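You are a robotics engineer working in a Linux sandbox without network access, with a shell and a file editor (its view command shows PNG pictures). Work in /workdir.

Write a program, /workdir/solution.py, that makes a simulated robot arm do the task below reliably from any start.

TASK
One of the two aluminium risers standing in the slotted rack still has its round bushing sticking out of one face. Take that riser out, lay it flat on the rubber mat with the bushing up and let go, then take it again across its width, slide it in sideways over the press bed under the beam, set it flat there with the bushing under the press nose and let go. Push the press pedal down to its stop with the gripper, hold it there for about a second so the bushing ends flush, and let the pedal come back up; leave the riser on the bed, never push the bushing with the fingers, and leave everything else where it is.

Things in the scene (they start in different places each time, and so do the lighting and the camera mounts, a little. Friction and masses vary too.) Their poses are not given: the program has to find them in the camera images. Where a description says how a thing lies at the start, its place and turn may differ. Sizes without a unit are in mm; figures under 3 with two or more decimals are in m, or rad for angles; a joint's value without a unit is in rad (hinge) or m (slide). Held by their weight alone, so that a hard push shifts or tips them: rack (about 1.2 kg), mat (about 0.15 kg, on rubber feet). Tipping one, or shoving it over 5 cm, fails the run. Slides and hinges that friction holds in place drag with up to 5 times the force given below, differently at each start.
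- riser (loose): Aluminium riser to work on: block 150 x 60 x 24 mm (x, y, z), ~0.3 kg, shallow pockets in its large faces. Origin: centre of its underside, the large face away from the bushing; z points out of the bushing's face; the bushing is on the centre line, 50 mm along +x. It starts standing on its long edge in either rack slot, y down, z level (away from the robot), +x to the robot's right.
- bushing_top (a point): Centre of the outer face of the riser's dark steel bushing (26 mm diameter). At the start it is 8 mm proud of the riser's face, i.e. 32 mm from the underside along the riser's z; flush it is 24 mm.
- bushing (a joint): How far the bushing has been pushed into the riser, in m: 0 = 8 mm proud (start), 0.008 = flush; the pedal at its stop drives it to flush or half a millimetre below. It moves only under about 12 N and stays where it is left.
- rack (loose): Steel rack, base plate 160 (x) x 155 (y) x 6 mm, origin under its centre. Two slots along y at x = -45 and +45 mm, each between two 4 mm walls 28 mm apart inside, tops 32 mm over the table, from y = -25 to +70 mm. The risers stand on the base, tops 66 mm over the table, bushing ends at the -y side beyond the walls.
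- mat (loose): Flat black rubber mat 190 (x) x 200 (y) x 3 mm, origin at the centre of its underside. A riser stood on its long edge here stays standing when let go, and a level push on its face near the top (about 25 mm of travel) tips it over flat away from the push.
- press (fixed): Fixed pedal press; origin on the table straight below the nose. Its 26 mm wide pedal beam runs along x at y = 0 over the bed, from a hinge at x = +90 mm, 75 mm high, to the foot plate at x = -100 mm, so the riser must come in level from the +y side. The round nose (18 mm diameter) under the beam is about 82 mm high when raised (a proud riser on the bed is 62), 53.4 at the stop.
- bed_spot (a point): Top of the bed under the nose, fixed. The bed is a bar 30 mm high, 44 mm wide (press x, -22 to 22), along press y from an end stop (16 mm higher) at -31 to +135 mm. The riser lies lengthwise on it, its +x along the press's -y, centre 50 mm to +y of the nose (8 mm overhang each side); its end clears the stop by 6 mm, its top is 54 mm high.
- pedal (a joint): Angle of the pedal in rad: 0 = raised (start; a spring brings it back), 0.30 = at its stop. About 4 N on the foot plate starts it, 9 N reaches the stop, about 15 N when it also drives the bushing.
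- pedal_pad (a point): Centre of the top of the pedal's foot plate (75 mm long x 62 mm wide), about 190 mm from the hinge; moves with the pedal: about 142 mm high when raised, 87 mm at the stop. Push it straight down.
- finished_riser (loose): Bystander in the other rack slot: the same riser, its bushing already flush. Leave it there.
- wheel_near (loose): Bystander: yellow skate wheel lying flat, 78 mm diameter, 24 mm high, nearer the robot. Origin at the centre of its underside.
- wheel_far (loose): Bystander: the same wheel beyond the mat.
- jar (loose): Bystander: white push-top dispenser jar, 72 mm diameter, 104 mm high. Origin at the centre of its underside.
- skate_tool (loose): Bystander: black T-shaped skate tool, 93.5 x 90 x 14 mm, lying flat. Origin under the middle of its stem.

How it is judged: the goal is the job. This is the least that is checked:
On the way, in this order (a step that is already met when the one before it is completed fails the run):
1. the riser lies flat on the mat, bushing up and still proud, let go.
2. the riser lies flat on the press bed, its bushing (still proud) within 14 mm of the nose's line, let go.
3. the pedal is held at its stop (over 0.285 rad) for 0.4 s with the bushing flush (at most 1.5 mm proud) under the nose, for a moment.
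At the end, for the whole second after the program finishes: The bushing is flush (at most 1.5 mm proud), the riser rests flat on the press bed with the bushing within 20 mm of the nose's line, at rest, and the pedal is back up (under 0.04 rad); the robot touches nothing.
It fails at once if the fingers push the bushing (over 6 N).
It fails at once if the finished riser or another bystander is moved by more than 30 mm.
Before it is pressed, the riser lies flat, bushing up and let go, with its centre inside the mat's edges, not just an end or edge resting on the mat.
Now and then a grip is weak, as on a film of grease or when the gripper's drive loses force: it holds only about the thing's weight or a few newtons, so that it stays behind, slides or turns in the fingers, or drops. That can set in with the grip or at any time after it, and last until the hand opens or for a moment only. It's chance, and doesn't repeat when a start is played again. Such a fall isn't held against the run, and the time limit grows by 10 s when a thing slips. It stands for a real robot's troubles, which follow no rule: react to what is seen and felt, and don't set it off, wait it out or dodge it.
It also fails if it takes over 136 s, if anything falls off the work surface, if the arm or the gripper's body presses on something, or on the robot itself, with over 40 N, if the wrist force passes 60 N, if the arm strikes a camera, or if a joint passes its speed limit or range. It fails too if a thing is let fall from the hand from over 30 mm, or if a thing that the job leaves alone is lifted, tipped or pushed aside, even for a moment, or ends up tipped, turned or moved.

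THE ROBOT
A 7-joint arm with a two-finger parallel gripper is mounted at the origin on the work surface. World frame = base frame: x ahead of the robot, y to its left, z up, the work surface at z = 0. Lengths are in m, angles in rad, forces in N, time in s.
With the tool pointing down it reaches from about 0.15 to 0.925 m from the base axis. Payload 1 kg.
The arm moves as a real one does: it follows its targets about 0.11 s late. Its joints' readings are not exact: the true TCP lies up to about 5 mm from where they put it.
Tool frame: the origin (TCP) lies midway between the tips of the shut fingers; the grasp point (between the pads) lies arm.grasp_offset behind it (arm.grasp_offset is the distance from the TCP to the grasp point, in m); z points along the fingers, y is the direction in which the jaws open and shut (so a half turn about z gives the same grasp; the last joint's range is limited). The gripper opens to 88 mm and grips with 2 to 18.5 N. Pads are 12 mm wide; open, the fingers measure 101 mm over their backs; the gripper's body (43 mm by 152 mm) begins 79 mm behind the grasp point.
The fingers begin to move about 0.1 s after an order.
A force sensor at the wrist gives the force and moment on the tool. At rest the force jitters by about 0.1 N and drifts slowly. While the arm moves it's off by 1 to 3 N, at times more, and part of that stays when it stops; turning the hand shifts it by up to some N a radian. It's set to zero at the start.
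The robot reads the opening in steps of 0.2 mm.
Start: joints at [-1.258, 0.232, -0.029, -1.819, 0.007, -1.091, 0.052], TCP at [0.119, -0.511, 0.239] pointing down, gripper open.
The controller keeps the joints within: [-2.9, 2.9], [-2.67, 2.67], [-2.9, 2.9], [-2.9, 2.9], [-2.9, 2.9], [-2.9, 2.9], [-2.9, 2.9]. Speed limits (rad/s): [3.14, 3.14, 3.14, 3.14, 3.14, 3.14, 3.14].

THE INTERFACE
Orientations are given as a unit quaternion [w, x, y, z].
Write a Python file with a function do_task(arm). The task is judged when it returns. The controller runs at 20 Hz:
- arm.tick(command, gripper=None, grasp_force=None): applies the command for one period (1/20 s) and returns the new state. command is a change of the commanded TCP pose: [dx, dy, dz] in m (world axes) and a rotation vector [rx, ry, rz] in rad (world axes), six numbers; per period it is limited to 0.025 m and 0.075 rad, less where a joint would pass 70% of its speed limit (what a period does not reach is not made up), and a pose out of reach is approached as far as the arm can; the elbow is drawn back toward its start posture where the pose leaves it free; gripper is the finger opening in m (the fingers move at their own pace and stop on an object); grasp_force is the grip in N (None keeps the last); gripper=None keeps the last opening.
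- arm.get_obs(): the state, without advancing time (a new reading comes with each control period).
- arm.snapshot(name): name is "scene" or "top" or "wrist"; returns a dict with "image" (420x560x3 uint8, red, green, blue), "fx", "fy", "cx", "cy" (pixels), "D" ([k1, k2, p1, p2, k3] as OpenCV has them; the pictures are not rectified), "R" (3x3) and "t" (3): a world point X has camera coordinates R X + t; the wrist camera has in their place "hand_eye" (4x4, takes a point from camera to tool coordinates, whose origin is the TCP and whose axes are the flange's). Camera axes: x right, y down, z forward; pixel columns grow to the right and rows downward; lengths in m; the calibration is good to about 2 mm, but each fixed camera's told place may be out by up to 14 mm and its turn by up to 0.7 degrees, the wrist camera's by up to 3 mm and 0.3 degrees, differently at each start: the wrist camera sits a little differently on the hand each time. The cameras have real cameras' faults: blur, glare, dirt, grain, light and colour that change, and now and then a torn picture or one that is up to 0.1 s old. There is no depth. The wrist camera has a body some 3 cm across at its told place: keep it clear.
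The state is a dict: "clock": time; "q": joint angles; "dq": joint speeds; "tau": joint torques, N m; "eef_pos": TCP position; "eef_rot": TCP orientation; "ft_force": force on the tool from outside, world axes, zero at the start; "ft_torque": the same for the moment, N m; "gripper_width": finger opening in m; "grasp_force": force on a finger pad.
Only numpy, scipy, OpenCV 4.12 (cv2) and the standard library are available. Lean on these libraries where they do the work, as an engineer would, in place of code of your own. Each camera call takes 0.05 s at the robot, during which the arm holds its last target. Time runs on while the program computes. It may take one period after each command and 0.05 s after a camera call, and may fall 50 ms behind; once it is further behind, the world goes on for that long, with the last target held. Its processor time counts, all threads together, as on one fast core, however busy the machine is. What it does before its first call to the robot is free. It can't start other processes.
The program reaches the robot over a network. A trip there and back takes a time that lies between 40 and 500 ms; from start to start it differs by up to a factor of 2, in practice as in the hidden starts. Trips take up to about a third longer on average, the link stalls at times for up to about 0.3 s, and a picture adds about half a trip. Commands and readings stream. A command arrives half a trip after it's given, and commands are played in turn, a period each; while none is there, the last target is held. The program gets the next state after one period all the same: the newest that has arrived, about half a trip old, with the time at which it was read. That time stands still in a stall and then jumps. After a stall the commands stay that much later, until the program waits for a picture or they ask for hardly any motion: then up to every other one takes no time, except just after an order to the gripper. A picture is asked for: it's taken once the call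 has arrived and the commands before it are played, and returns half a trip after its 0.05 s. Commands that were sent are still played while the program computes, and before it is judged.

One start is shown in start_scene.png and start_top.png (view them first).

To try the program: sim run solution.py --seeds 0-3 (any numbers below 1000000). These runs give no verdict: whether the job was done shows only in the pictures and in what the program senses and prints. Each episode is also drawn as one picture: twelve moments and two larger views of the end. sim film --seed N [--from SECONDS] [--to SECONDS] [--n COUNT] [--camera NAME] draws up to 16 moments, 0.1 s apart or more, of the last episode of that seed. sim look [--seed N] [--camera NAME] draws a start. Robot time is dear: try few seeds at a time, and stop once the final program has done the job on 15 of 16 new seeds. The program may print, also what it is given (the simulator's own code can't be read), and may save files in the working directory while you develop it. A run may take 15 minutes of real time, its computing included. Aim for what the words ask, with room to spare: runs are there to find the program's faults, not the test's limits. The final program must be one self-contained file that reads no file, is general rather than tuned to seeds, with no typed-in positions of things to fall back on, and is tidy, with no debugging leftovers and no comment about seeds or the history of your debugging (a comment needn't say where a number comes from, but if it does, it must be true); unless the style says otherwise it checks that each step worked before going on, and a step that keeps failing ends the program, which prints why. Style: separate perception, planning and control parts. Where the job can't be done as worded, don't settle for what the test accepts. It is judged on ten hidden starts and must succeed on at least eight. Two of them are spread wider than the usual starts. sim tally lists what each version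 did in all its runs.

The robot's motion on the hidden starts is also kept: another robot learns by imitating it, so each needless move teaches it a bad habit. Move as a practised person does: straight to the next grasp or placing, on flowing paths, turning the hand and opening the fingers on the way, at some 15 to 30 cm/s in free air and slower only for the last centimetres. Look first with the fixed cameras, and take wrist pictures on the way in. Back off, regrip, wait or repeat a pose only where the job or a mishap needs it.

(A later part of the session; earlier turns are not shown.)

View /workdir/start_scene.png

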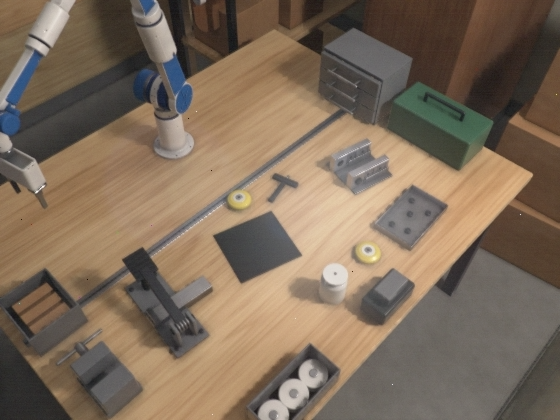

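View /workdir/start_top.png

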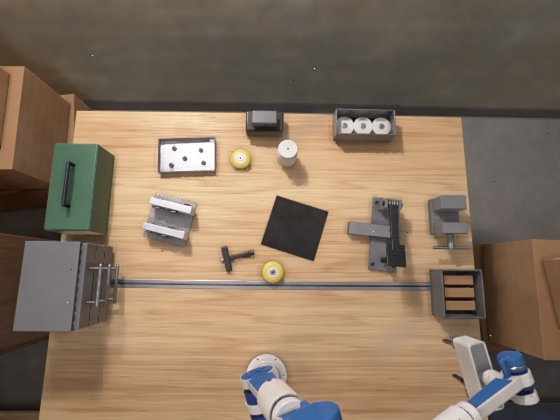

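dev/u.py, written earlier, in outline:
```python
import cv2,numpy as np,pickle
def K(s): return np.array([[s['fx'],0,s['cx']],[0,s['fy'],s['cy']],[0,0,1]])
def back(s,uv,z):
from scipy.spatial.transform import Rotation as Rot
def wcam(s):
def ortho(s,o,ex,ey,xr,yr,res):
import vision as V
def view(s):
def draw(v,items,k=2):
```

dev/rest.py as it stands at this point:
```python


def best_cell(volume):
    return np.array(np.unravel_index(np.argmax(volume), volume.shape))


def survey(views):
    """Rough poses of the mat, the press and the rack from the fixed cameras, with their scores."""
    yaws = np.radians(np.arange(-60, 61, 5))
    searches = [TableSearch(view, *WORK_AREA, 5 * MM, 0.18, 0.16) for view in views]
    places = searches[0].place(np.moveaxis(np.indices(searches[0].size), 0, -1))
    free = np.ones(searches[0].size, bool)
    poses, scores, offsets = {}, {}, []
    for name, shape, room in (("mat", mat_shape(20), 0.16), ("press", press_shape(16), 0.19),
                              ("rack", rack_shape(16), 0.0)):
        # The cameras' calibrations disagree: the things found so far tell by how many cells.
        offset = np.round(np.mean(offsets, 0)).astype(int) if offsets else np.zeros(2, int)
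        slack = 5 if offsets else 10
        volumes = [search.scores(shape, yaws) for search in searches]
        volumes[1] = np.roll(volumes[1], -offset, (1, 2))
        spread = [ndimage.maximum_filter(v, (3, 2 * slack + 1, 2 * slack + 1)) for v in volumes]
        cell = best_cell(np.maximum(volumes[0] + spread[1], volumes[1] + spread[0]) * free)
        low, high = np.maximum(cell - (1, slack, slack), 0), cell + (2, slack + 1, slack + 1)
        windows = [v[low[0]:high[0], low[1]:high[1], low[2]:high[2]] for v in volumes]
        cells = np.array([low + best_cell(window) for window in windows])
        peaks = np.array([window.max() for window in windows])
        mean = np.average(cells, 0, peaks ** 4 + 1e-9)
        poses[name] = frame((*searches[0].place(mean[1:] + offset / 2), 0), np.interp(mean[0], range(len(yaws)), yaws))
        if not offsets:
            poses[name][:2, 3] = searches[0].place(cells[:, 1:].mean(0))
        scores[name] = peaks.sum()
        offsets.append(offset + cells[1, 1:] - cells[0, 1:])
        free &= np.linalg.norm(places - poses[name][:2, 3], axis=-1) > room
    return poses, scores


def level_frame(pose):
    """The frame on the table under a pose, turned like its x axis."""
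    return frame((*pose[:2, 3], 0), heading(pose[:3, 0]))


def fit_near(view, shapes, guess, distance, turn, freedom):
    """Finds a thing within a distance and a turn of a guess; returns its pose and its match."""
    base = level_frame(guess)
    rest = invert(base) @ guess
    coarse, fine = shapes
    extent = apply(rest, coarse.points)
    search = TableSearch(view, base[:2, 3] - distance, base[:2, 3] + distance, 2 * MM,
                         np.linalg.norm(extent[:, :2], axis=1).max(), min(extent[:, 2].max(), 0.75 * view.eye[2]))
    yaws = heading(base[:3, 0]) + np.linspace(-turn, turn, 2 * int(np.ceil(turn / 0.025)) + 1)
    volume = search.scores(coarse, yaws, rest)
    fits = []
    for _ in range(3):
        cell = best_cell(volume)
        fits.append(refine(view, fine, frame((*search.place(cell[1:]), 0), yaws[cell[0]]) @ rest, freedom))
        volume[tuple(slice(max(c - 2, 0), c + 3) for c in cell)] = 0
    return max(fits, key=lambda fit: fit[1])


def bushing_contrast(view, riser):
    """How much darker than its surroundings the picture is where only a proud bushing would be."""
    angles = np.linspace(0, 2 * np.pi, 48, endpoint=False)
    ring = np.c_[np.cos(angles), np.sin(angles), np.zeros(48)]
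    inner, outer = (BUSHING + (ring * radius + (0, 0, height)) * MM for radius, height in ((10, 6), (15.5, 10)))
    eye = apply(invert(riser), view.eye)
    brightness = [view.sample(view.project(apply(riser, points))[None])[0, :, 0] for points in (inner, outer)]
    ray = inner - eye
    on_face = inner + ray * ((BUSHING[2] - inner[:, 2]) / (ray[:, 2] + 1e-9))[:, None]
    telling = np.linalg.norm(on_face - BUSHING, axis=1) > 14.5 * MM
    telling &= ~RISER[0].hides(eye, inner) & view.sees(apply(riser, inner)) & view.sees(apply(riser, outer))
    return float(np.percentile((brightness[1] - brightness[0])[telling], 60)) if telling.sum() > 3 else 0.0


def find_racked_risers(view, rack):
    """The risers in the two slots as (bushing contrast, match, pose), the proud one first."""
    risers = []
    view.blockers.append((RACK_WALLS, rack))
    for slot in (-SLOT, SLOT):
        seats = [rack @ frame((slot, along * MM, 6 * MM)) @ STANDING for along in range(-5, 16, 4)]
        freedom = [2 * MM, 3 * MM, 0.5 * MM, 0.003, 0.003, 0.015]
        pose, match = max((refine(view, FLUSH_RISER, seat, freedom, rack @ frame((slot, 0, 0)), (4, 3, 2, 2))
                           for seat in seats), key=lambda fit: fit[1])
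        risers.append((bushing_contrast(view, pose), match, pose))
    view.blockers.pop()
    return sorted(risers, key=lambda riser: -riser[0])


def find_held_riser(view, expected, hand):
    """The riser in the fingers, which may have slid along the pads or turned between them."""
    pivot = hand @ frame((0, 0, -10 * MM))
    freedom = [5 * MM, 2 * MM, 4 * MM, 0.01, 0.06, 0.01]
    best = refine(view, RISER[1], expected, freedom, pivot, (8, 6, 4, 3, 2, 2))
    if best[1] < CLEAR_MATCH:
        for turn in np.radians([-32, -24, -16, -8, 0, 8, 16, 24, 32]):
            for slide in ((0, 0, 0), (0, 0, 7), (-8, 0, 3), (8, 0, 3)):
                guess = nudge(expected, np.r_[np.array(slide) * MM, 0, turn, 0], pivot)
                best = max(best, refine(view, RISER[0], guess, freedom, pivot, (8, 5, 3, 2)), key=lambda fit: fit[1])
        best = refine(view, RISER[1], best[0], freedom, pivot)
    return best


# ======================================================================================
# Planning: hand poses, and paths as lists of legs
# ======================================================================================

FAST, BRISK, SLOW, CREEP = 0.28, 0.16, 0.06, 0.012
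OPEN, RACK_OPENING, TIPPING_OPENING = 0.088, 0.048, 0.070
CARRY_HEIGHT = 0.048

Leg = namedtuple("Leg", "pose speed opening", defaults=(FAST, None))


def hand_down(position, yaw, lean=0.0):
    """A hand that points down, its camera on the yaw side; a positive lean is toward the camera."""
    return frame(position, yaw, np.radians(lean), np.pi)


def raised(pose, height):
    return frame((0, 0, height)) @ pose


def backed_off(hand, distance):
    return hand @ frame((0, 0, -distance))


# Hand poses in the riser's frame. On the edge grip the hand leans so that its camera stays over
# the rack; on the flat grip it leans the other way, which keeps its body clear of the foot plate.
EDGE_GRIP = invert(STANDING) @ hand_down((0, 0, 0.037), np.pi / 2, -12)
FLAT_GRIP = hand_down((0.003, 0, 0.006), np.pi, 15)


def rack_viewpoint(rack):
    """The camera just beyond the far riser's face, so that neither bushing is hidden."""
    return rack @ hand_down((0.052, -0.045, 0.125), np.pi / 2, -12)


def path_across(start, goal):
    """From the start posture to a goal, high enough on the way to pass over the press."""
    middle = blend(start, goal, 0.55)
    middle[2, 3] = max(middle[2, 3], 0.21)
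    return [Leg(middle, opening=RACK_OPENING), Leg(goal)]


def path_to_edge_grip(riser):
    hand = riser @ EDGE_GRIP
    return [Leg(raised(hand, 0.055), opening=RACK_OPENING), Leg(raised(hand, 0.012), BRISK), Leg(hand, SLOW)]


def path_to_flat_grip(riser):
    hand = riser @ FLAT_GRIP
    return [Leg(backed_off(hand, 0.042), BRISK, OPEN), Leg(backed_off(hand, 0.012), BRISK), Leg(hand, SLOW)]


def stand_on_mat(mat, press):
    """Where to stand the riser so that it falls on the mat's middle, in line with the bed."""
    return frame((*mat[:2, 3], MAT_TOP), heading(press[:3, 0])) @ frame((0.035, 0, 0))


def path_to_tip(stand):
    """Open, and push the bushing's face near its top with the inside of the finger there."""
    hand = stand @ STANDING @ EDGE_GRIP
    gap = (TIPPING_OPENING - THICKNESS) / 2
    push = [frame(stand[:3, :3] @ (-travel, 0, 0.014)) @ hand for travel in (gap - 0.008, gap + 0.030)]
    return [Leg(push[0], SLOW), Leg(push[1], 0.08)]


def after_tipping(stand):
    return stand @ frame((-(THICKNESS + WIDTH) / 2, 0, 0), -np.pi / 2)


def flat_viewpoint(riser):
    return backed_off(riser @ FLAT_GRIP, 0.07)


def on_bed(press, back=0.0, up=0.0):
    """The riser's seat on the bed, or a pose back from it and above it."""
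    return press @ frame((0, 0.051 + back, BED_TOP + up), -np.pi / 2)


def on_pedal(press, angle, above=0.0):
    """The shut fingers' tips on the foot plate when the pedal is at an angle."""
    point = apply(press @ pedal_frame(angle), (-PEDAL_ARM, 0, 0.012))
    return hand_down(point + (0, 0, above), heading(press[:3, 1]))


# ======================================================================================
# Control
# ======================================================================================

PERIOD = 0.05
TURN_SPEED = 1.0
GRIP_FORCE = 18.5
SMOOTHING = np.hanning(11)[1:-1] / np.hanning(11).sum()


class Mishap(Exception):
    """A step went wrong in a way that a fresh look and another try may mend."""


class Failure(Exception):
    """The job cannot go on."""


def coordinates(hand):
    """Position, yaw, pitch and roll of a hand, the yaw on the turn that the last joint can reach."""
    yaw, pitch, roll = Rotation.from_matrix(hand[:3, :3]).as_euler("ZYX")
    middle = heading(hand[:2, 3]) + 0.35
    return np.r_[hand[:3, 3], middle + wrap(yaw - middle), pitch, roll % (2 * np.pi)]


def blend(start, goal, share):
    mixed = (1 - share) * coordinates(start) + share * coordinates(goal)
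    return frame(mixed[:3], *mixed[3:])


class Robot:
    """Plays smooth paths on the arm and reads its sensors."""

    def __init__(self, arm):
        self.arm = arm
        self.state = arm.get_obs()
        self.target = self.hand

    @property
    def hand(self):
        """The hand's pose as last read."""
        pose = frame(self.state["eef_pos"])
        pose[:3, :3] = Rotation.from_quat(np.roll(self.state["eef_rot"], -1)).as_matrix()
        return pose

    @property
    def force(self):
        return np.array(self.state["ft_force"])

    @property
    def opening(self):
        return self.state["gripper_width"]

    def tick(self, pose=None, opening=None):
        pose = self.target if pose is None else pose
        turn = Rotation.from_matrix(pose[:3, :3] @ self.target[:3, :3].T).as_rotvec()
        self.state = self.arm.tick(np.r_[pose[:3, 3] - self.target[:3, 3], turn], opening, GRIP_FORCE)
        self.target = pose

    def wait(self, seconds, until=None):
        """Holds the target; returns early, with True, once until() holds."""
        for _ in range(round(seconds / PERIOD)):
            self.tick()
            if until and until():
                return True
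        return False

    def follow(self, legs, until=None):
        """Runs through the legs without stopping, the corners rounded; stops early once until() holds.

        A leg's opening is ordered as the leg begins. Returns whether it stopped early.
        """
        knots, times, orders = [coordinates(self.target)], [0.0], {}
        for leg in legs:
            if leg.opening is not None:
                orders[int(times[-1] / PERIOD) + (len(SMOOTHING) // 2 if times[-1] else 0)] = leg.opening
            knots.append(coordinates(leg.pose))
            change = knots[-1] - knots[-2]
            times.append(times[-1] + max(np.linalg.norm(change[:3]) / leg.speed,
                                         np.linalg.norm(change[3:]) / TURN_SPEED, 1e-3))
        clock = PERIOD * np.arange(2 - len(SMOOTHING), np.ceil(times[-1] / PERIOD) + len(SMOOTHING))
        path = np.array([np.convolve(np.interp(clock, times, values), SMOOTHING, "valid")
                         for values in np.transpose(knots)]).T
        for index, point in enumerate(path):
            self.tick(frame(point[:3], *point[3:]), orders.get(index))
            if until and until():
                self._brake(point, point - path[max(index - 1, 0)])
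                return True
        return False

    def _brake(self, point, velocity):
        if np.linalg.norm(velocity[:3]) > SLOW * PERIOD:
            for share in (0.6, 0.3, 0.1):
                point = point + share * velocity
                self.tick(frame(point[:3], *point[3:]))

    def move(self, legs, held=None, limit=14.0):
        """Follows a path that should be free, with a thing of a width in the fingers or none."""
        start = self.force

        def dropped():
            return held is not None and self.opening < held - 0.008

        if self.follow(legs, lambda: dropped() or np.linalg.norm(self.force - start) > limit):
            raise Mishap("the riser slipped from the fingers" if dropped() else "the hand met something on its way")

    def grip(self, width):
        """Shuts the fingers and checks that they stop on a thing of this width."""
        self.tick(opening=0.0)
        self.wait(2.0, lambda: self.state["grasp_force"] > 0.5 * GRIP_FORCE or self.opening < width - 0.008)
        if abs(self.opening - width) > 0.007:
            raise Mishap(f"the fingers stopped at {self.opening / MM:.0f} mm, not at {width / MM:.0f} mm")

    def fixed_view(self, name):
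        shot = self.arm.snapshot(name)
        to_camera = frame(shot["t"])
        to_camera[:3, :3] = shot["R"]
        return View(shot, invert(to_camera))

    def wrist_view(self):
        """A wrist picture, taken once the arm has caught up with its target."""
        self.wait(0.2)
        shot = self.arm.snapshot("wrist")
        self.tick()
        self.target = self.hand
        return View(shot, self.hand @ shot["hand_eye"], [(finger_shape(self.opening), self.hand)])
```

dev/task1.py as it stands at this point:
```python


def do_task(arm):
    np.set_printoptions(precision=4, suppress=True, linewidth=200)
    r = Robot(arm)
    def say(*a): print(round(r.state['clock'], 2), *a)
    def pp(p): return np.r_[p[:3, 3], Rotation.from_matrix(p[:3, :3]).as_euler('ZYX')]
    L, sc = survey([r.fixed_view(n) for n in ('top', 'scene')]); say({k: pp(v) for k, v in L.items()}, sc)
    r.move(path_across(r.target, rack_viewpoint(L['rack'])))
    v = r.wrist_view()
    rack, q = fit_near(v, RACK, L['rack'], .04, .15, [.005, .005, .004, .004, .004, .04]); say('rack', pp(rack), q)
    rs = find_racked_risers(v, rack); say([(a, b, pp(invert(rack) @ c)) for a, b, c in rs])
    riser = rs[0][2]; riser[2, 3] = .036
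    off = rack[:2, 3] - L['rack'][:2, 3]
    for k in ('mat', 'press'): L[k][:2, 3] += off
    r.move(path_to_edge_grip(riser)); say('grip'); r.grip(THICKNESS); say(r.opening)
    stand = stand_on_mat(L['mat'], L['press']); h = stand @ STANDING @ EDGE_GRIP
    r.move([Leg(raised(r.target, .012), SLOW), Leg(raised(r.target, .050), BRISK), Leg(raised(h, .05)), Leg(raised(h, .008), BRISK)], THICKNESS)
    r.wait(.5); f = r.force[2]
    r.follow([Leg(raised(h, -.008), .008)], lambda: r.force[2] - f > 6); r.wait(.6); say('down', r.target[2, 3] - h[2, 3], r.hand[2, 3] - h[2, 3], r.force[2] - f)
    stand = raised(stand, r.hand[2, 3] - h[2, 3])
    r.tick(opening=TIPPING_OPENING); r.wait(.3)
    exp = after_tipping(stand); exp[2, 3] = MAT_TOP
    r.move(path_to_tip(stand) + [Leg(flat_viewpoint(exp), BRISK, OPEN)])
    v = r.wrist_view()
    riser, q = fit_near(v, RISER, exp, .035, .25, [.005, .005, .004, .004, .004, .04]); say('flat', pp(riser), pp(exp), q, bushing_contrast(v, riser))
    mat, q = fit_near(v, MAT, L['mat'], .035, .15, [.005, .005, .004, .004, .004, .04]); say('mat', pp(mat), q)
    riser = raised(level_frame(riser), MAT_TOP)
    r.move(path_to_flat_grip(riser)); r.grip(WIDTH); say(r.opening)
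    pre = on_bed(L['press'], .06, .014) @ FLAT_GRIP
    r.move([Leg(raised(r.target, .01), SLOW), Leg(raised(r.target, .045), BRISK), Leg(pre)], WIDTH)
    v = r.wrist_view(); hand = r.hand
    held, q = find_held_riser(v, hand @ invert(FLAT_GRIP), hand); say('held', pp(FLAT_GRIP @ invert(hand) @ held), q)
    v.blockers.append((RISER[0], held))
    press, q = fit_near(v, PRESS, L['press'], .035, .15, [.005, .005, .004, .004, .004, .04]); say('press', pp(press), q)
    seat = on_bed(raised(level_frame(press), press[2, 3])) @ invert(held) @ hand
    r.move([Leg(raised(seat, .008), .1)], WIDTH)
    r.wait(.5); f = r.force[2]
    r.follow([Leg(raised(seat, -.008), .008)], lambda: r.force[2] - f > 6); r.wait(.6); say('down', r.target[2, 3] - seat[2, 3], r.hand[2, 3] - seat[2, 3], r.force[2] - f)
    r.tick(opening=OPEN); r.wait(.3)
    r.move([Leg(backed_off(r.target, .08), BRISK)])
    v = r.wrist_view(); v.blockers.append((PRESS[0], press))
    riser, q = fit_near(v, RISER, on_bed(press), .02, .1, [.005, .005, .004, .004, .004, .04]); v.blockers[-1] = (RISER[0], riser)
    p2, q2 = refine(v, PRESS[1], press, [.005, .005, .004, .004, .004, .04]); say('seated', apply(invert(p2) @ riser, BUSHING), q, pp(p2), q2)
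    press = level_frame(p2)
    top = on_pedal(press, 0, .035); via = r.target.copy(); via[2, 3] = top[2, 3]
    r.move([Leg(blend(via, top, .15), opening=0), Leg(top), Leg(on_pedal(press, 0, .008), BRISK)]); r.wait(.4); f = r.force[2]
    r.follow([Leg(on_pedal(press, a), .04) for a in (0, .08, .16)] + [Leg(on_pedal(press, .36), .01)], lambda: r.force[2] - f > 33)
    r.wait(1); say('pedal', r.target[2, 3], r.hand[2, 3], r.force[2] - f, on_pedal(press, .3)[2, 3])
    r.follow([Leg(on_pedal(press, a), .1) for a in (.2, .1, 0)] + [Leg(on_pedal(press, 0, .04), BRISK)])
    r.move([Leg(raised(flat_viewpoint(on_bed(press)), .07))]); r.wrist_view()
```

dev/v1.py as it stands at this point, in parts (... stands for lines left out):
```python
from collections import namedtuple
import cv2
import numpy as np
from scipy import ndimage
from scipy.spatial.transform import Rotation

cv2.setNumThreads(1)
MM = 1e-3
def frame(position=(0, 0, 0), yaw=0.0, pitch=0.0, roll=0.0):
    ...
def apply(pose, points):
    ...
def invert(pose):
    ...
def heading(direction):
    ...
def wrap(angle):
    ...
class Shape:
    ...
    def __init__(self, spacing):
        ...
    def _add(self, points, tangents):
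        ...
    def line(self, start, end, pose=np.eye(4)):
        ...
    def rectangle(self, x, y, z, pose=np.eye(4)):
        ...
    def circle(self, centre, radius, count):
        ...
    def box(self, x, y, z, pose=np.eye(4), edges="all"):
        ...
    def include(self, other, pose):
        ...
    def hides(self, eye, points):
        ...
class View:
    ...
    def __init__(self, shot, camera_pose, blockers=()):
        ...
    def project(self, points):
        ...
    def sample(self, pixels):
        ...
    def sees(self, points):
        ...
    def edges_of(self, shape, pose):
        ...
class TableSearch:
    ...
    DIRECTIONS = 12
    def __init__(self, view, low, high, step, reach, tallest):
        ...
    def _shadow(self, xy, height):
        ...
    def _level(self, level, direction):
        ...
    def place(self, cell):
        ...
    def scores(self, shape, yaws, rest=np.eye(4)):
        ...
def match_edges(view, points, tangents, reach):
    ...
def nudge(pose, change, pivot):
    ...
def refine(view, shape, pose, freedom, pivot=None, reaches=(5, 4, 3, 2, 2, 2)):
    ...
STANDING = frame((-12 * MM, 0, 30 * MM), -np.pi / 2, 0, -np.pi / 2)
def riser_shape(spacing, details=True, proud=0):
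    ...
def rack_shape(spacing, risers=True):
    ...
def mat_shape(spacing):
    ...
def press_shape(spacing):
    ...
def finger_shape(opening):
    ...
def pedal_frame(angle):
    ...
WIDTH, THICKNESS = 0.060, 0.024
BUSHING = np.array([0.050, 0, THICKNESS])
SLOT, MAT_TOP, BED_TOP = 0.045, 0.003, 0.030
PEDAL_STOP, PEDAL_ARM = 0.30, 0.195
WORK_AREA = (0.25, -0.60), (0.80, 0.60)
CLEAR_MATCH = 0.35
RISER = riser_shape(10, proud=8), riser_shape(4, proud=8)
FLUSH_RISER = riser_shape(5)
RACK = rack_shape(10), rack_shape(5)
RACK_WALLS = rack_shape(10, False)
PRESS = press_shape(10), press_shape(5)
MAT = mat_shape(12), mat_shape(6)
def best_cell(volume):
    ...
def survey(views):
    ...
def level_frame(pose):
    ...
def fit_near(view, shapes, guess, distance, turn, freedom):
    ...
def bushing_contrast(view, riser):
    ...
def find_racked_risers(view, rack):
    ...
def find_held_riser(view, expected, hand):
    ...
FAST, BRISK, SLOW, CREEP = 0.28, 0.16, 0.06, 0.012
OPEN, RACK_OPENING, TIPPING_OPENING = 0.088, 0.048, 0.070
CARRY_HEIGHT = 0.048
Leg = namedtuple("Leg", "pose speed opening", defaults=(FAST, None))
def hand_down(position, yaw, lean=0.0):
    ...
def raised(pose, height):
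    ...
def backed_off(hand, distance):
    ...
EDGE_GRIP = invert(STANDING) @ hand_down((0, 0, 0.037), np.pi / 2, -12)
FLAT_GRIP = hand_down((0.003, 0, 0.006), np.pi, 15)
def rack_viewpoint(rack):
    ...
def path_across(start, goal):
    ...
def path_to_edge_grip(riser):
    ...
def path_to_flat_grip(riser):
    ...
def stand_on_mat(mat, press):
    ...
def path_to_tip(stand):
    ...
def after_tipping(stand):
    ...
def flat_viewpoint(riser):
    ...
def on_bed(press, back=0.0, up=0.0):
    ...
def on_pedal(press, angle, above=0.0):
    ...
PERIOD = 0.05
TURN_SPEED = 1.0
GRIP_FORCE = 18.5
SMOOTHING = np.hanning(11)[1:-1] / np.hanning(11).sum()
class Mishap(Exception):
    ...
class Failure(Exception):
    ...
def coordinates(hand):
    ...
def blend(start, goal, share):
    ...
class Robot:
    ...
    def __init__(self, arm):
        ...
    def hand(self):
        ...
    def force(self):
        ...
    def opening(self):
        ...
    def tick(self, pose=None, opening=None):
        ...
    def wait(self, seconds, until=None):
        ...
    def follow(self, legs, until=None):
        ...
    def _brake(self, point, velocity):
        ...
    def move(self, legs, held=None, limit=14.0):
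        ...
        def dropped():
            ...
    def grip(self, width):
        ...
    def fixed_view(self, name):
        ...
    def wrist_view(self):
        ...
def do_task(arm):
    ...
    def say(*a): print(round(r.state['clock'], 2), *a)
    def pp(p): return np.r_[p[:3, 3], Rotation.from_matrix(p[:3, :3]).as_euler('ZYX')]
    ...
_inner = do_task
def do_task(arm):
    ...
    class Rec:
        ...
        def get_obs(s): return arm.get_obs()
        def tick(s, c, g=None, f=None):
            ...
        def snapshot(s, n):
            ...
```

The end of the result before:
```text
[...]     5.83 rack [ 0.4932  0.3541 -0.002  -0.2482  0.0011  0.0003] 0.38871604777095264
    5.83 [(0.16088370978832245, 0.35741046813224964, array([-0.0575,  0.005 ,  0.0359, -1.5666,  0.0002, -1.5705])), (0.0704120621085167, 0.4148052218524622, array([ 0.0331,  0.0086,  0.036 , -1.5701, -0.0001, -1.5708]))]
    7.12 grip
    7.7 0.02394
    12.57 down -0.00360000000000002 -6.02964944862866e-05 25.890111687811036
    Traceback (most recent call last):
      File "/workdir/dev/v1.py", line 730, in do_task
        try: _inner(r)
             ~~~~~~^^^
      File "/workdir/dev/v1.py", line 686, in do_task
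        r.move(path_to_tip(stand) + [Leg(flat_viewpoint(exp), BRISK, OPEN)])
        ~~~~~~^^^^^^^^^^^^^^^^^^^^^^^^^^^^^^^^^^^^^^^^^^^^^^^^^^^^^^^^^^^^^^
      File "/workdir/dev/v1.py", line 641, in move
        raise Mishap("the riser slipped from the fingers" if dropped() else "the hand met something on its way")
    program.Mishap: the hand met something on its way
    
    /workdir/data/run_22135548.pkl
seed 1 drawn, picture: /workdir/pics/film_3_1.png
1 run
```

```bash
cd /workdir; cat > dev/lg.py <<'E'
from u import *
import sys
log,sh=pickle.load(open(sys.argv[1],'rb')); a,b=map(float,sys.argv[2:4]); st=int(sys.argv[4]) if len(sys.argv)>4 else 1
c=np.cumsum([l[0][:3] for l in log],0)+log[0][2]['eef_pos']
for i,(cm,g,o) in enumerate(log):
    if a<=o['clock']<=b and (i%st==0 or g is not None): print(i,'%.2f'%o['clock'],np.round(c[i]*1e3,1),np.round(o['eef_pos']*1e3,1),np.round(o['ft_force'],1),np.round(o['ft_torque'],2),g,'%.1f %.1f'%(o['gripper_width']*1e3,o['grasp_force']))
E
python3 dev/lg.py data/run_22135548.pkl 6.8 15; python3 -c "
import sys;sys.path.insert(0,'dev')
from u import *
log,sh=pickle.load(open('data/run_22135548.pkl','rb'))
cv2.imwrite('m.png',cv2.resize(sh[2]['image'][...,::-1],None,fx=2,fy=2))"
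```

View /workdir/m.png

```text
99 6.83 [450.6 370.8  46.6] [458.4 366.3  93.7] [-2.4  3.9 -0.8] [-0.04  0.04  0.06] None 48.1 0.0
100 6.88 [450.6 370.8  44.6] [454.3 369.4  87.7] [-0.9  3.5  0.7] [-0.04  0.04  0.05] None 48.1 0.0
101 6.92 [450.6 370.8  43.2] [452.3 370.9  82. ] [-3.2  4.2 -0.1] [-0.04  0.03  0.06] None 48.1 0.0
102 6.97 [450.6 370.8  42.5] [451.  371.7  74.9] [-2.9  4.1  1.4] [-0.05  0.02  0.05] None 48.1 0.0
103 7.00 [450.6 370.8  42.1] [450.6 371.8  70.2] [-1.9  3.1  0.3] [-0.06  0.02  0.05] None 48.1 0.0
104 7.05 [450.6 370.8  42. ] [450.5 371.5  63.4] [-0.6  3.3 -0.5] [-0.06  0.02  0.05] None 48.1 0.0
105 7.12 [450.6 370.8  42. ] [450.6 370.7  54.9] [-2.1  4.4  1.2] [-0.06  0.01  0.05] None 48.1 0.0
106 7.17 [450.6 370.8  42. ] [450.6 370.4  50.6] [-2.2  3.8 -0.3] [-0.06  0.02  0.05] 0.0 48.1 0.0
107 7.20 [450.6 370.8  42. ] [450.6 370.3  48.9] [-2.2  3.5 -0.3] [-0.07  0.01  0.05] None 48.1 0.0
108 7.23 [450.6 370.8  42. ] [450.7 370.2  47.1] [-1.5  2.7 -0.4] [-0.07  0.01  0.04] None 48.1 0.0
109 7.28 [450.6 370.8  42. ] [450.8 370.2  45.2] [-1.4  2.5 -0. ] [-0.06  0.02  0.05] None 48.1 0.0
110 7.36 [450.6 370.8  42. ] [450.7 370.1  43.6] [-2.2  3.1  0.8] [-0.06  0.01  0.06] None 48.1 0.0
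111 7.41 [450.6 370.8  42. ] [450.5 369.9  43. ] [-1.7  2.8  0.7] [-0.06  0.01  0.05] None 48.1 0.0
112 7.46 [450.6 370.8  42. ] [450.2 369.8  42.7] [-1.5  3.1  0.9] [-0.06  0.02  0.06] None 48.1 0.0
113 7.51 [450.6 370.8  42. ] [449.9 369.6  42.5] [-2.   3.   0.7] [-0.06  0.02  0.05] None 48.1 0.0
114 7.56 [450.6 370.8  42. ] [449.9 369.6  42.5] [-1.8  3.1  0.5] [-0.06  0.02  0.05] None 44.9 0.0
115 7.61 [450.6 370.8  42. ] [450.1 369.7  42.6] [-1.8  3.4  0.4] [-0.06  0.02  0.06] None 37.8 0.0
116 7.65 [450.6 370.8  42. ] [450.3 369.9  42.7] [-1.6  3.   0.5] [-0.05  0.02  0.05] None 30.7 0.0
117 7.70 [450.6 370.8  42. ] [450.9 369.9  42.8] [-0.2  2.9 -0.8] [-0.13 -0.14  0.  ] None 23.9 18.5
118 7.78 [450.6 370.8  42.1] [450.9 369.9  42.8] [-1.1  2.9  0.9] [-0.12  0.02  0.03] None 23.9 18.5
119 7.83 [450.6 370.8  42.3] [450.9 369.9  42.8] [-1.   2.9  1.1] [-0.15 -0.03  0.01] None 23.9 18.5
120 7.86 [450.6 370.8  43. ] [450.9 369.9  42.8] [-0.9  2.5  0.9] [-0.15 -0.03  0.01] None 23.9 18.5
121 7.91 [450.6 370.8  44.2] [450.9 369.9  42.8] [-0.9  2.5  1. ] [-0.16 -0.03  0.02] None 23.9 18.5
122 7.97 [450.6 370.8  46.1] [450.9 369.9  42.8] [-0.9  2.4  1. ] [-0.17 -0.03  0.01] None 23.9 18.5
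123 8.03 [450.6 370.8  48.9] [450.9 369.9  42.8] [-1.2  2.6  1. ] [-0.19 -0.04 -0.  ] None 23.9 18.5
124 8.07 [450.6 370.8  52.7] [450.9 369.9  42.8] [-1.   2.6  1.1] [-0.19 -0.04 -0.01] None 23.9 18.5
125 8.12 [450.6 370.8  57.7] [450.9 370.   42.8] [-1.   2.3  1.2] [-0.18 -0.06 -0.01] None 23.9 18.5
126 8.17 [450.6 370.8  63.6] [450.9 370.   42.8] [-0.6  2.6  0.3] [-0.2  -0.11 -0.03] None 23.9 18.5
127 8.22 [450.6 370.3  70.2] [450.9 370.   42.8] [ 0.1  3.2 -2.2] [-0.21 -0.23 -0.06] None 23.9 18.5
128 8.27 [450.8 368.6  76.8] [450.8 369.9  42.9] [ 0.5  3.1 -2.7] [-0.21 -0.37 -0.09] None 23.9 18.5
129 8.32 [451.2 364.9  82.5] [450.8 369.7  43.2] [ 0.6  2.8 -2.9] [-0.24 -0.45 -0.11] None 23.9 18.5
130 8.35 [452.  358.6  86.9] [450.7 369.5  43.7] [ 0.8  2.7 -3.1] [-0.28 -0.46 -0.1 ] None 23.9 18.5
131 8.40 [453.  349.7  89.6] [450.7 369.2  45.5] [ 1.7  2.6 -2.9] [-0.31 -0.48 -0.1 ] None 23.9 18.5
132 8.45 [454.3 338.3  91. ] [450.6 369.1  48.5] [ 1.9  2.8 -3.8] [-0.34 -0.49 -0.09] None 23.9 18.5
133 8.50 [455.7 325.4  91.4] [450.6 369.1  52.7] [ 1.5  2.6 -3.7] [-0.33 -0.51 -0.11] None 23.9 18.5
134 8.55 [457.3 311.7  91.4] [450.6 369.3  58.1] [ 0.7  3.4 -3.3] [-0.32 -0.5  -0.11] None 23.9 18.5
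135 8.58 [458.9 297.8  91.2] [450.6 369.4  62.2] [ 1.1  3.6 -3.7] [-0.32 -0.47 -0.12] None 23.9 18.5
136 8.63 [460.5 283.9  91.1] [450.6 369.3  68.9] [ 0.4  3.4 -2.7] [-0.28 -0.42 -0.14] None 23.9 18.5
137 8.72 [462.  270.   90.9] [449.3 366.5  80.4] [-1.9  3.8 -3. ] [-0.09  0.11  0.06] None 23.9 18.5
138 8.78 [463.6 256.1  90.7] [450.8 361.9  86. ] [-1.1  3.9 -2.2] [-0.05  0.03  0.05] None 23.9 18.5
139 8.82 [465.2 242.2  90.6] [452.4 354.7  90.1] [-0.9  2.8 -2.2] [-0.06  0.03  0.05] None 23.9 18.5
140 8.88 [466.8 228.3  90.4] [453.7 344.8  92.3] [-1.8  3.2 -2. ] [-0.06  0.04  0.06] None 23.9 18.5
141 8.93 [468.4 214.3  90.3] [455.  332.7  93.3] [-3.2  4.2 -3.4] [-0.1   0.04  0.05] None 23.9 18.5
142 8.97 [470.  200.4  90.1] [456.5 319.2  93.4] [-2.7  2.4 -2.9] [-0.14  0.03  0.05] None 23.9 18.5
143 8.97 [471.5 186.5  90. ] [456.5 319.2  93.4] [-2.7  2.4 -2.9] [-0.14  0.03  0.05] None 23.9 18.5
144 9.00 [473.1 172.6  89.8] [457.2 312.2  93.3] [-2.   2.6 -3.4] [-0.15  0.04  0.05] None 23.9 18.5
145 9.05 [474.7 158.7  89.7] [458.8 298.1  93.1] [-0.1  3.1 -3.3] [-0.15  0.03  0.05] None 23.9 18.5
146 9.17 [476.3 145.1  89.4] [462.7 265.2  92.7] [-1.9  3.3 -2.7] [-0.16  0.02  0.05] None 23.9 18.5
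147 9.20 [477.7 132.4  88.5] [463.8 255.9  92.6] [-0.6  3.8 -1. ] [-0.15  0.02  0.04] None 23.9 18.5
148 9.25 [478.9 121.5  86.7] [465.5 242.   92.5] [-0.6  3.5 -1.4] [-0.17  0.01  0.05] None 23.9 18.5
149 9.32 [479.9 113.1  83.4] [467.8 221.6  92.3] [-2.3  3.  -2.1] [-0.17  0.01  0.04] None 23.9 18.5
150 9.38 [480.5 107.5  78.6] [469.3 208.4  92.1] [-3.   1.9 -2.7] [-0.15  0.01  0.05] None 23.9 18.5
151 9.40 [480.9 104.4  72.4] [470.  201.7  92.1] [-2.6  4.  -3.7] [-0.15  0.02  0.05] None 23.9 18.5
152 9.45 [481.  103.1  65.7] [471.6 188.1  91.9] [-2.9  4.6 -2.8] [-0.15  0.01  0.05] None 23.9 18.5
153 9.51 [481.1 102.8  59.3] [473.6 171.9  91.8] [-2.6  3.1 -3. ] [-0.15  0.01  0.05] None 23.9 18.5
154 9.56 [481.1 102.8  54.1] [475.4 158.1  91.6] [-1.2  4.3 -1.9] [-0.18 -0.    0.04] None 23.9 18.5
155 9.62 [481.1 102.8  50.5] [477.6 140.6  91.3] [-2.3  1.6 -0.9] [-0.19 -0.01  0.04] None 23.9 18.5
156 9.68 [481.1 102.8  48.4] [479.  128.9  90.1] [-1.1  2.3 -2.6] [-0.22  0.    0.05] None 23.9 18.5
157 9.70 [481.1 102.8  47.4] [479.7 123.8  89. ] [-1.3  2.  -1.1] [-0.24 -0.    0.05] None 23.9 18.5
158 9.73 [481.1 102.8  47.1] [480.6 118.   87. ] [-1.1  2.1 -1.6] [-0.23 -0.03  0.05] None 23.9 18.5
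159 9.78 [481.1 102.8  47. ] [481.8 111.5  82.9] [-1.9  1.5 -0.7] [-0.22 -0.    0.04] None 23.9 18.5
160 9.87 [481.1 102.8  47. ] [482.7 106.   73.2] [-1.   2.5 -1.7] [-0.21 -0.02  0.04] None 23.9 18.5
161 9.92 [481.1 102.8  47. ] [482.3 104.8  66.4] [-2.3  3.1 -2.7] [-0.18 -0.01  0.04] None 23.9 18.5
162 9.95 [481.1 102.8  47. ] [481.9 104.3  62.1] [-2.1  3.  -3.3] [-0.16  0.    0.04] None 23.9 18.5
163 10.00 [481.1 102.8  47. ] [481.3 103.6  56.4] [-1.3  3.5 -3.1] [-0.17 -0.    0.04] None 23.9 18.5
164 10.05 [481.1 102.8  47. ] [480.8 103.1  52.3] [-0.8  3.4 -1.8] [-0.17  0.    0.04] None 23.9 18.5
165 10.10 [481.1 102.8  47. ] [480.7 102.9  49.8] [-1.3  3.1 -2.8] [-0.17  0.    0.05] None 23.9 18.5
166 10.16 [481.1 102.8  47. ] [480.9 102.7  48.5] [-1.8  2.8 -2.1] [-0.15 -0.02  0.04] None 23.9 18.5
167 10.21 [481.1 102.8  47. ] [480.9 102.6  48.1] [-1.7  3.  -2. ] [-0.16 -0.01  0.04] None 23.9 18.5
168 10.27 [481.1 102.8  47. ] [480.9 102.5  48. ] [-1.4  2.9 -2.3] [-0.16 -0.02  0.04] None 23.9 18.5
169 10.32 [481.1 102.8  47. ] [480.7 102.5  48. ] [-1.5  2.7 -2.2] [-0.15 -0.01  0.04] None 23.9 18.5
170 10.38 [481.1 102.8  47. ] [480.6 102.4  47.9] [-1.6  3.1 -2.2] [-0.15 -0.01  0.04] None 23.9 18.5
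171 10.43 [481.1 102.8  47. ] [480.4 102.3  47.8] [-1.7  3.1 -2. ] [-0.15 -0.01  0.04] None 23.9 18.5
172 10.47 [481.1 102.8  46.9] [480.3 102.3  47.7] [-1.7  3.  -2.3] [-0.16 -0.    0.04] None 23.9 18.5
173 10.52 [481.1 102.8  46.7] [480.5 102.3  47.6] [-1.6  2.7 -2.1] [-0.15 -0.01  0.03] None 23.9 18.5
174 10.56 [481.1 102.8  46.5] [480.7 102.3  47.7] [-1.7  2.9 -2.6] [-0.15 -0.01  0.04] None 23.9 18.5
175 10.61 [481.1 102.8  46.2] [480.9 102.3  47.7] [-1.6  3.2 -2.4] [-0.16 -0.01  0.04] None 23.9 18.5
176 10.67 [481.1 102.8  45.8] [481.  102.3  47.7] [-1.8  3.2 -2.2] [-0.16 -0.01  0.03] None 23.9 18.5
177 10.72 [481.1 102.8  45.4] [481.  102.3  47.7] [-1.9  3.  -2.4] [-0.16 -0.01  0.04] None 23.9 18.5
178 10.78 [481.1 102.8  45. ] [481.  102.3  47.7] [-1.7  3.  -2.5] [-0.15 -0.02  0.04] None 23.9 18.5
179 10.82 [481.1 102.8  44.6] [481.1 102.3  47.7] [-1.9  3.2 -2.4] [-0.15 -0.    0.04] None 23.9 18.5
180 10.85 [481.1 102.8  44.2] [481.1 102.3  47.7] [-1.9  3.3 -2.3] [-0.16 -0.01  0.04] None 23.9 18.5
181 10.89 [481.1 102.8  43.8] [481.1 102.3  47.6] [-1.7  3.2 -2.4] [-0.16 -0.02  0.04] None 23.9 18.5
182 10.94 [481.1 102.8  43.4] [481.1 102.3  47.4] [-1.6  3.3 -2. ] [-0.16 -0.    0.04] None 23.9 18.5
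183 11.00 [481.1 102.8  43. ] [481.  102.3  47.2] [-1.7  2.7 -2.3] [-0.15 -0.01  0.03] None 23.9 18.5
184 11.05 [481.1 102.8  42.6] [480.9 102.3  46.9] [-2.   3.3 -2.1] [-0.15  0.01  0.04] None 23.9 18.5
185 11.12 [481.1 102.8  42.2] [480.9 102.3  46.3] [-1.6  3.3 -2.6] [-0.16 -0.01  0.04] None 23.9 18.5
186 11.18 [481.1 102.8  41.8] [480.9 102.3  45.9] [-1.8  3.  -2.3] [-0.15 -0.01  0.03] None 23.9 18.5
187 11.22 [481.1 102.8  41.4] [481.  102.3  45.5] [-1.9  3.  -2.4] [-0.16 -0.    0.04] None 23.9 18.5
188 11.28 [481.1 102.8  41. ] [481.  102.3  45.1] [-1.9  3.2 -2.5] [-0.16  0.    0.04] None 23.9 18.5
189 11.32 [481.1 102.8  40.6] [481.  102.3  44.7] [-1.7  3.1 -2.5] [-0.16 -0.01  0.04] None 23.9 18.5
190 11.38 [481.1 102.8  40.2] [481.  102.3  44.3] [-1.4  3.1 -2.2] [-0.15 -0.01  0.04] None 23.9 18.5
191 11.43 [481.1 102.8  39.8] [481.1 102.3  43.9] [-1.5  3.1 -2.7] [-0.16 -0.01  0.04] None 23.9 18.5
192 11.47 [481.1 102.8  39.4] [481.1 102.3  43.5] [-1.7  2.7 -2.6] [-0.15 -0.01  0.03] None 23.9 18.5
193 11.53 [481.1 102.8  39. ] [481.1 102.3  43.1] [-1.8  2.7 -2.6] [-0.16 -0.01  0.03] None 23.9 18.5
194 11.57 [481.1 102.8  38.6] [481.1 102.3  42.7] [-1.7  2.8 -2.4] [-0.16 -0.01  0.04] None 23.9 18.5
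195 11.62 [481.1 102.8  38.2] [481.1 102.3  42.4] [-2.2  2.9 -2.6] [-0.16 -0.01  0.04] None 23.9 18.5
196 11.67 [481.1 102.8  37.8] [481.1 102.3  42. ] [-2.   2.5 -2.7] [-0.16 -0.01  0.04] None 23.9 18.5
197 11.70 [481.1 102.8  37.4] [481.1 102.3  41.7] [-2.1  2.7 -2.7] [-0.16 -0.01  0.04] None 23.9 18.5
198 11.75 [481.1 102.8  37. ] [481.1 102.3  41.3] [-1.7  3.  -2.4] [-0.16 -0.01  0.05] None 23.9 18.5
199 11.82 [481.1 102.8  36.6] [481.1 102.3  40.8] [-1.9  2.9 -2.5] [-0.16 -0.01  0.04] None 23.9 18.5
200 11.87 [481.1 102.8  36.2] [481.1 102.3  40.4] [-2.2  2.8 -2.3] [-0.16 -0.01  0.04] None 23.9 18.5
201 11.93 [481.1 102.8  35.8] [481.2 102.3  40.2] [-2.9  2.4  2.2] [-0.05  0.31  0.09] None 23.9 18.5
202 11.97 [481.1 102.8  35.4] [481.2 102.3  40.2] [-3.8  2.1  4.8] [0.01 0.48 0.13] None 23.9 18.5
203 12.03 [481.1 102.8  35.4] [481.3 102.3  40.1] [-4.4  1.8  7.8] [0.09 0.72 0.16] None 23.9 18.5
204 12.07 [481.1 102.8  35.4] [481.3 102.3  40.1] [-5.3  1.9 10.2] [0.14 0.9  0.2 ] None 23.9 18.5
205 12.12 [481.1 102.8  35.4] [481.3 102.3  40.1] [-5.9  1.7 12.4] [0.18 1.05 0.22] None 23.9 18.5
206 12.17 [481.1 102.8  35.4] [481.4 102.3  40.1] [-6.   1.8 13.6] [0.24 1.11 0.24] None 23.9 18.5
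207 12.21 [481.1 102.8  35.4] [481.4 102.3  40. ] [-7.   1.7 16.7] [0.27 1.28 0.28] None 23.9 18.5
208 12.21 [481.1 102.8  35.4] [481.4 102.3  40. ] [-7.   1.7 16.7] [0.27 1.28 0.28] None 23.9 18.5
209 12.25 [481.1 102.8  35.4] [481.5 102.3  40. ] [-7.7  1.5 18.8] [0.33 1.47 0.31] None 23.9 18.5
210 12.30 [481.1 102.8  35.4] [481.5 102.3  40. ] [-8.7  1.5 21. ] [0.38 1.56 0.35] None 23.9 18.5
211 12.42 [481.1 102.8  35.4] [481.5 102.3  39.9] [-9.7  0.7 23.6] [0.44 1.79 0.38] None 23.9 18.5
212 12.46 [481.1 102.8  35.4] [481.5 102.3  39.9] [-9.9  0.9 23.4] [0.44 1.79 0.38] None 23.9 18.5
213 12.51 [481.1 102.8  35.4] [481.5 102.3  39.9] [-9.7  1.  23.4] [0.43 1.8  0.38] None 23.9 18.5
214 12.57 [481.1 102.8  35.4] [481.5 102.3  39.9] [-9.8  1.1 23.7] [0.44 1.82 0.39] None 23.9 18.5
215 12.62 [481.1 102.8  35.4] [481.5 102.3  39.9] [-9.8  1.1 23.3] [0.43 1.76 0.39] 0.07 23.9 18.5
216 12.68 [481.1 102.8  35.4] [481.5 102.3  39.9] [-9.8  1.1 23.6] [0.44 1.8  0.4 ] None 23.9 18.5
217 12.72 [481.1 102.8  35.4] [481.5 102.3  39.9] [-10.1   1.1  23.5] [0.44 1.8  0.4 ] None 23.9 18.5
218 12.77 [481.1 102.8  35.4] [481.5 102.3  39.9] [-10.2   0.9  23.8] [0.45 1.81 0.4 ] None 23.9 18.5
219 12.82 [481.1 102.8  35.4] [481.5 102.3  39.9] [-10.    1.1  23.8] [0.45 1.83 0.41] None 23.9 18.5
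220 12.88 [481.1 102.8  35.4] [481.5 102.3  39.9] [-10.2   1.2  23.8] [0.46 1.85 0.4 ] None 23.9 18.5
221 12.93 [481.1 102.8  35.4] [481.5 102.3  39.9] [-10.3   0.9  24. ] [0.46 1.87 0.41] None 23.9 18.5
222 12.97 [481.  102.8  35.5] [481.5 102.3  39.9] [-10.3   1.1  24. ] [0.46 1.88 0.42] None 23.9 18.5
223 13.02 [480.9 102.8  35.7] [482.6 102.3  39.3] [-2.9  2.3  1.2] [-0.02  0.19  0.08] None 25.2 0.7
```

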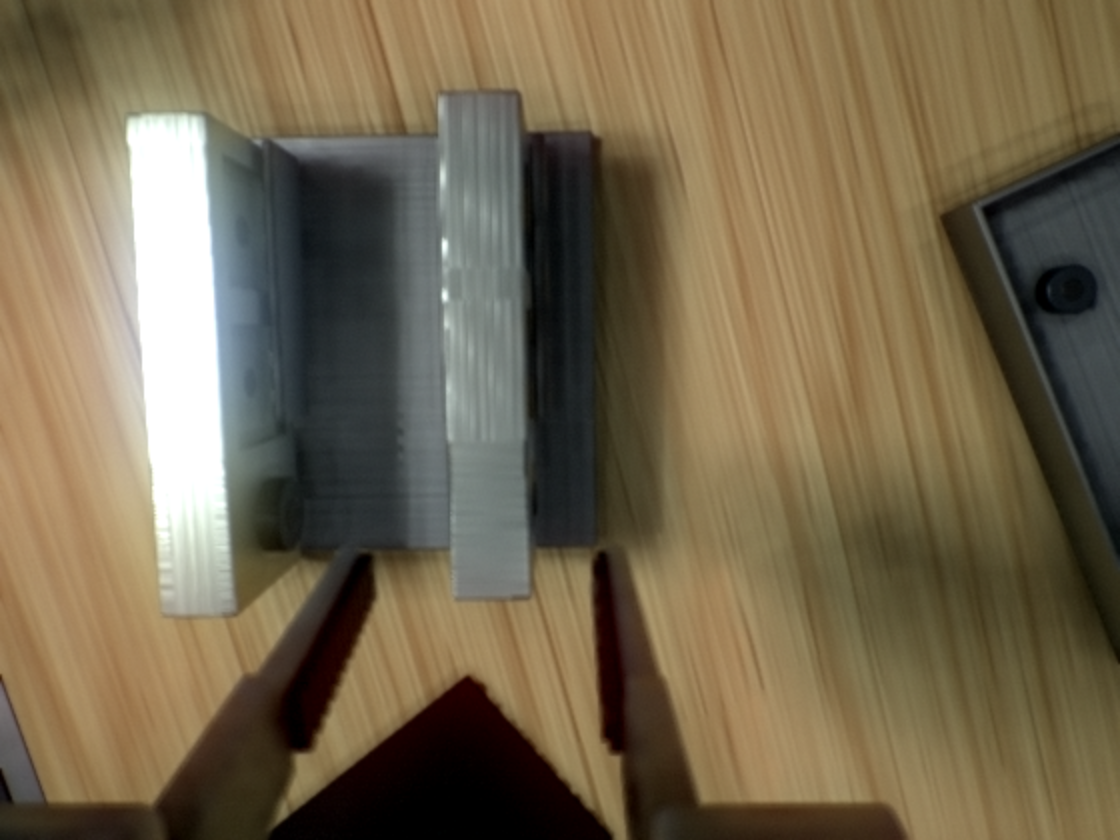

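```bash
cd /workdir; python3 - <<'E'
s=open('dev/rest.py').read()
s=s.replace("return rack @ hand_down((0.052, -0.045, 0.125), np.pi / 2, -12)","return rack @ frame((0.045, -0.055, 0.115), pitch=0.28) @ hand_down((0, 0, 0), np.pi / 2, -12)")
open('dev/rest.py','w').write(s)
s=open('dev/task1.py').read()
a=s.index("    r.move([Leg(raised(r.target, .012)"); b=s.index("    exp = after")
s=s[:a]+"""    r.move([Leg(raised(r.target, .012), SLOW), Leg(raised(r.target, .078), BRISK), Leg(raised(h, .06)), Leg(raised(h, .012), BRISK), Leg(h, .04)], THICKNESS)
    r.tick(opening=TIPPING_OPENING); r.wait(.15)
"""+s[b:]
s=s.replace("> 6); r.wait(.6); say('down', r.target[2, 3] - seat","> 2); r.wait(.6); say('down', r.target[2, 3] - seat").replace("raised(seat, -.008), .008","raised(seat, -.006), .005").replace("r.tick(opening=OPEN); r.wait(.3)","r.tick(opening=OPEN); r.wait(.6)").replace("f > 33","f > 28").replace("on_pedal(press, .36), .01","on_pedal(press, .34), .008")
open('dev/task1.py','w').write(s)
E
(echo "from collections import namedtuple"; cat dev/vision.py; tail -n +2 dev/models.py; cat dev/consts.py dev/rest.py dev/task1.py dev/rec.py) > dev/v1.py; sim run dev/v1.py --seeds 1-2
```

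```text
seed 1: ran (36.72 s, 0.76 s of it while the program computed)
  peaks (forces smoothed over 0.04 s; joint_speed as a share of its limit): {'wrist_N': 55.96, 'joint_speed': 0.5}
  printed:
    0.0 {'mat': array([0.45  , 0.11  , 0.    , 0.4363, 0.    , 0.    ]), 'press': array([ 0.49  , -0.19  ,  0.    ,  0.0873,  0.    ,  0.    ]), 'rack': array([ 0.4972,  0.365 ,  0.    , -0.2618,  0.    ,  0.    ])} {'mat': np.float32(1.3374896), 'press': np.float32(0.78779864), 'rack': np.float32(0.8057261)}
    5.72 rack [ 0.4952  0.3648 -0.0016 -0.2452 -0.0006 -0.    ] 0.44936229045706444
    5.72 [(0.30458733439445496, 0.43085094307870686, array([-0.0572, -0.0056,  0.0359, -1.5715,  0.    , -1.5705])), (0.09339065849781036, 0.45833147220454823, array([ 0.0331, -0.0011,  0.0359, -1.568 ,  0.    , -1.571 ]))]
    6.97 grip
    7.56 0.02394
    12.71 flat [ 0.4393  0.1092  0.0029 -1.4825  0.0001 -0.0003] [ 0.4411  0.1092  0.003  -1.4835  0.      0.    ] 0.628298599092717 0.6111800670623779
    12.71 mat [ 0.4475  0.1003 -0.0008  0.4265  0.0006 -0.0001] 0.8631973575348708
    14.35 0.05985
    16.54 held [ 0.0002 -0.0025 -0.0014  0.0042 -0.0092 -0.0042] 0.4892084200026393
    16.54 press [ 0.4858 -0.1973  0.0001  0.0621 -0.0001  0.0007] 0.42925178925570434
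    21.57 down -0.004000000000000017 -0.002811105326542683 9.693294926541123
    23.9 seated [-0.0005  0.0028  0.0538] 0.5280787948873035 [ 0.4872 -0.2001 -0.0023  0.0558  0.0006 -0.0011] 0.5558311833750421
    32.21 pedal 0.07921489282069973 0.08480091179927486 51.18182988492865 0.087
    /workdir/data/run_22195694.pkl
seed 2: ran (39.1 s, 0.61 s of it while the program computed)
  peaks (forces smoothed over 0.04 s; joint_speed as a share of its limit): {'wrist_N': 39.55, 'joint_speed': 0.49}
  printed:
    0.0 {'mat': array([ 0.4675, -0.0575,  0.    , -0.0873,  0.    ,  0.    ]), 'press': array([ 0.4725, -0.4025,  0.    , -0.2928,  0.    ,  0.    ]), 'rack': array([ 0.4853,  0.3403,  0.    , -0.4363,  0.    ,  0.    ])} {'mat': np.float32(1.3851202), 'press': np.float32(0.7455394), 'rack': np.float32(0.7282505)}
    6.12 rack [ 0.4768  0.3304 -0.0038 -0.4282  0.0005  0.0004] 0.4706185893469923
    6.12 [(0.2702048718929291, 0.4055889862850434, array([ 0.0333,  0.0015,  0.0361, -1.5708,  0.0001, -1.5707])), (0.19050617516040802, 0.5545906840740564, array([-0.057 ,  0.0048,  0.0361, -1.572 , -0.0001, -1.571 ]))]
    7.33 grip
    8.0 0.02394
    13.87 flat [ 0.4531 -0.0664  0.0018 -1.8682 -0.0012 -0.    ] [ 0.4523 -0.0654  0.003  -1.8636  0.      0.    ] 0.5600958484256527 -0.044212911278009415
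    13.87 mat [ 0.4612 -0.0682 -0.0016 -0.0814  0.     -0.0017] 0.7970214730037491
    15.62 0.05985
    18.03 held [ 0.0003 -0.0003 -0.002   0.0052 -0.0109 -0.0012] 0.3679874991539509
    18.03 press [ 0.4764 -0.3987  0.0012 -0.294   0.0003  0.0001] 0.3830239572154508
    23.3 down -0.005918401699437498 -0.0037016971901419338 12.893266497026328
    25.82 seated [0.0014 0.0005 0.0483] 0.45695484515221063 [ 0.4764 -0.3994  0.003  -0.2944  0.001   0.0014] 0.28498057533178295
    34.16 pedal 0.07919248111353808 0.0848507759131832 35.31564802205537 0.08700000000000002
    /workdir/data/run_22195873.pkl
seed 1 drawn, picture: /workdir/pics/film_5_1.png
seed 2 drawn, picture: /workdir/pics/film_5_2.png
2 run
```

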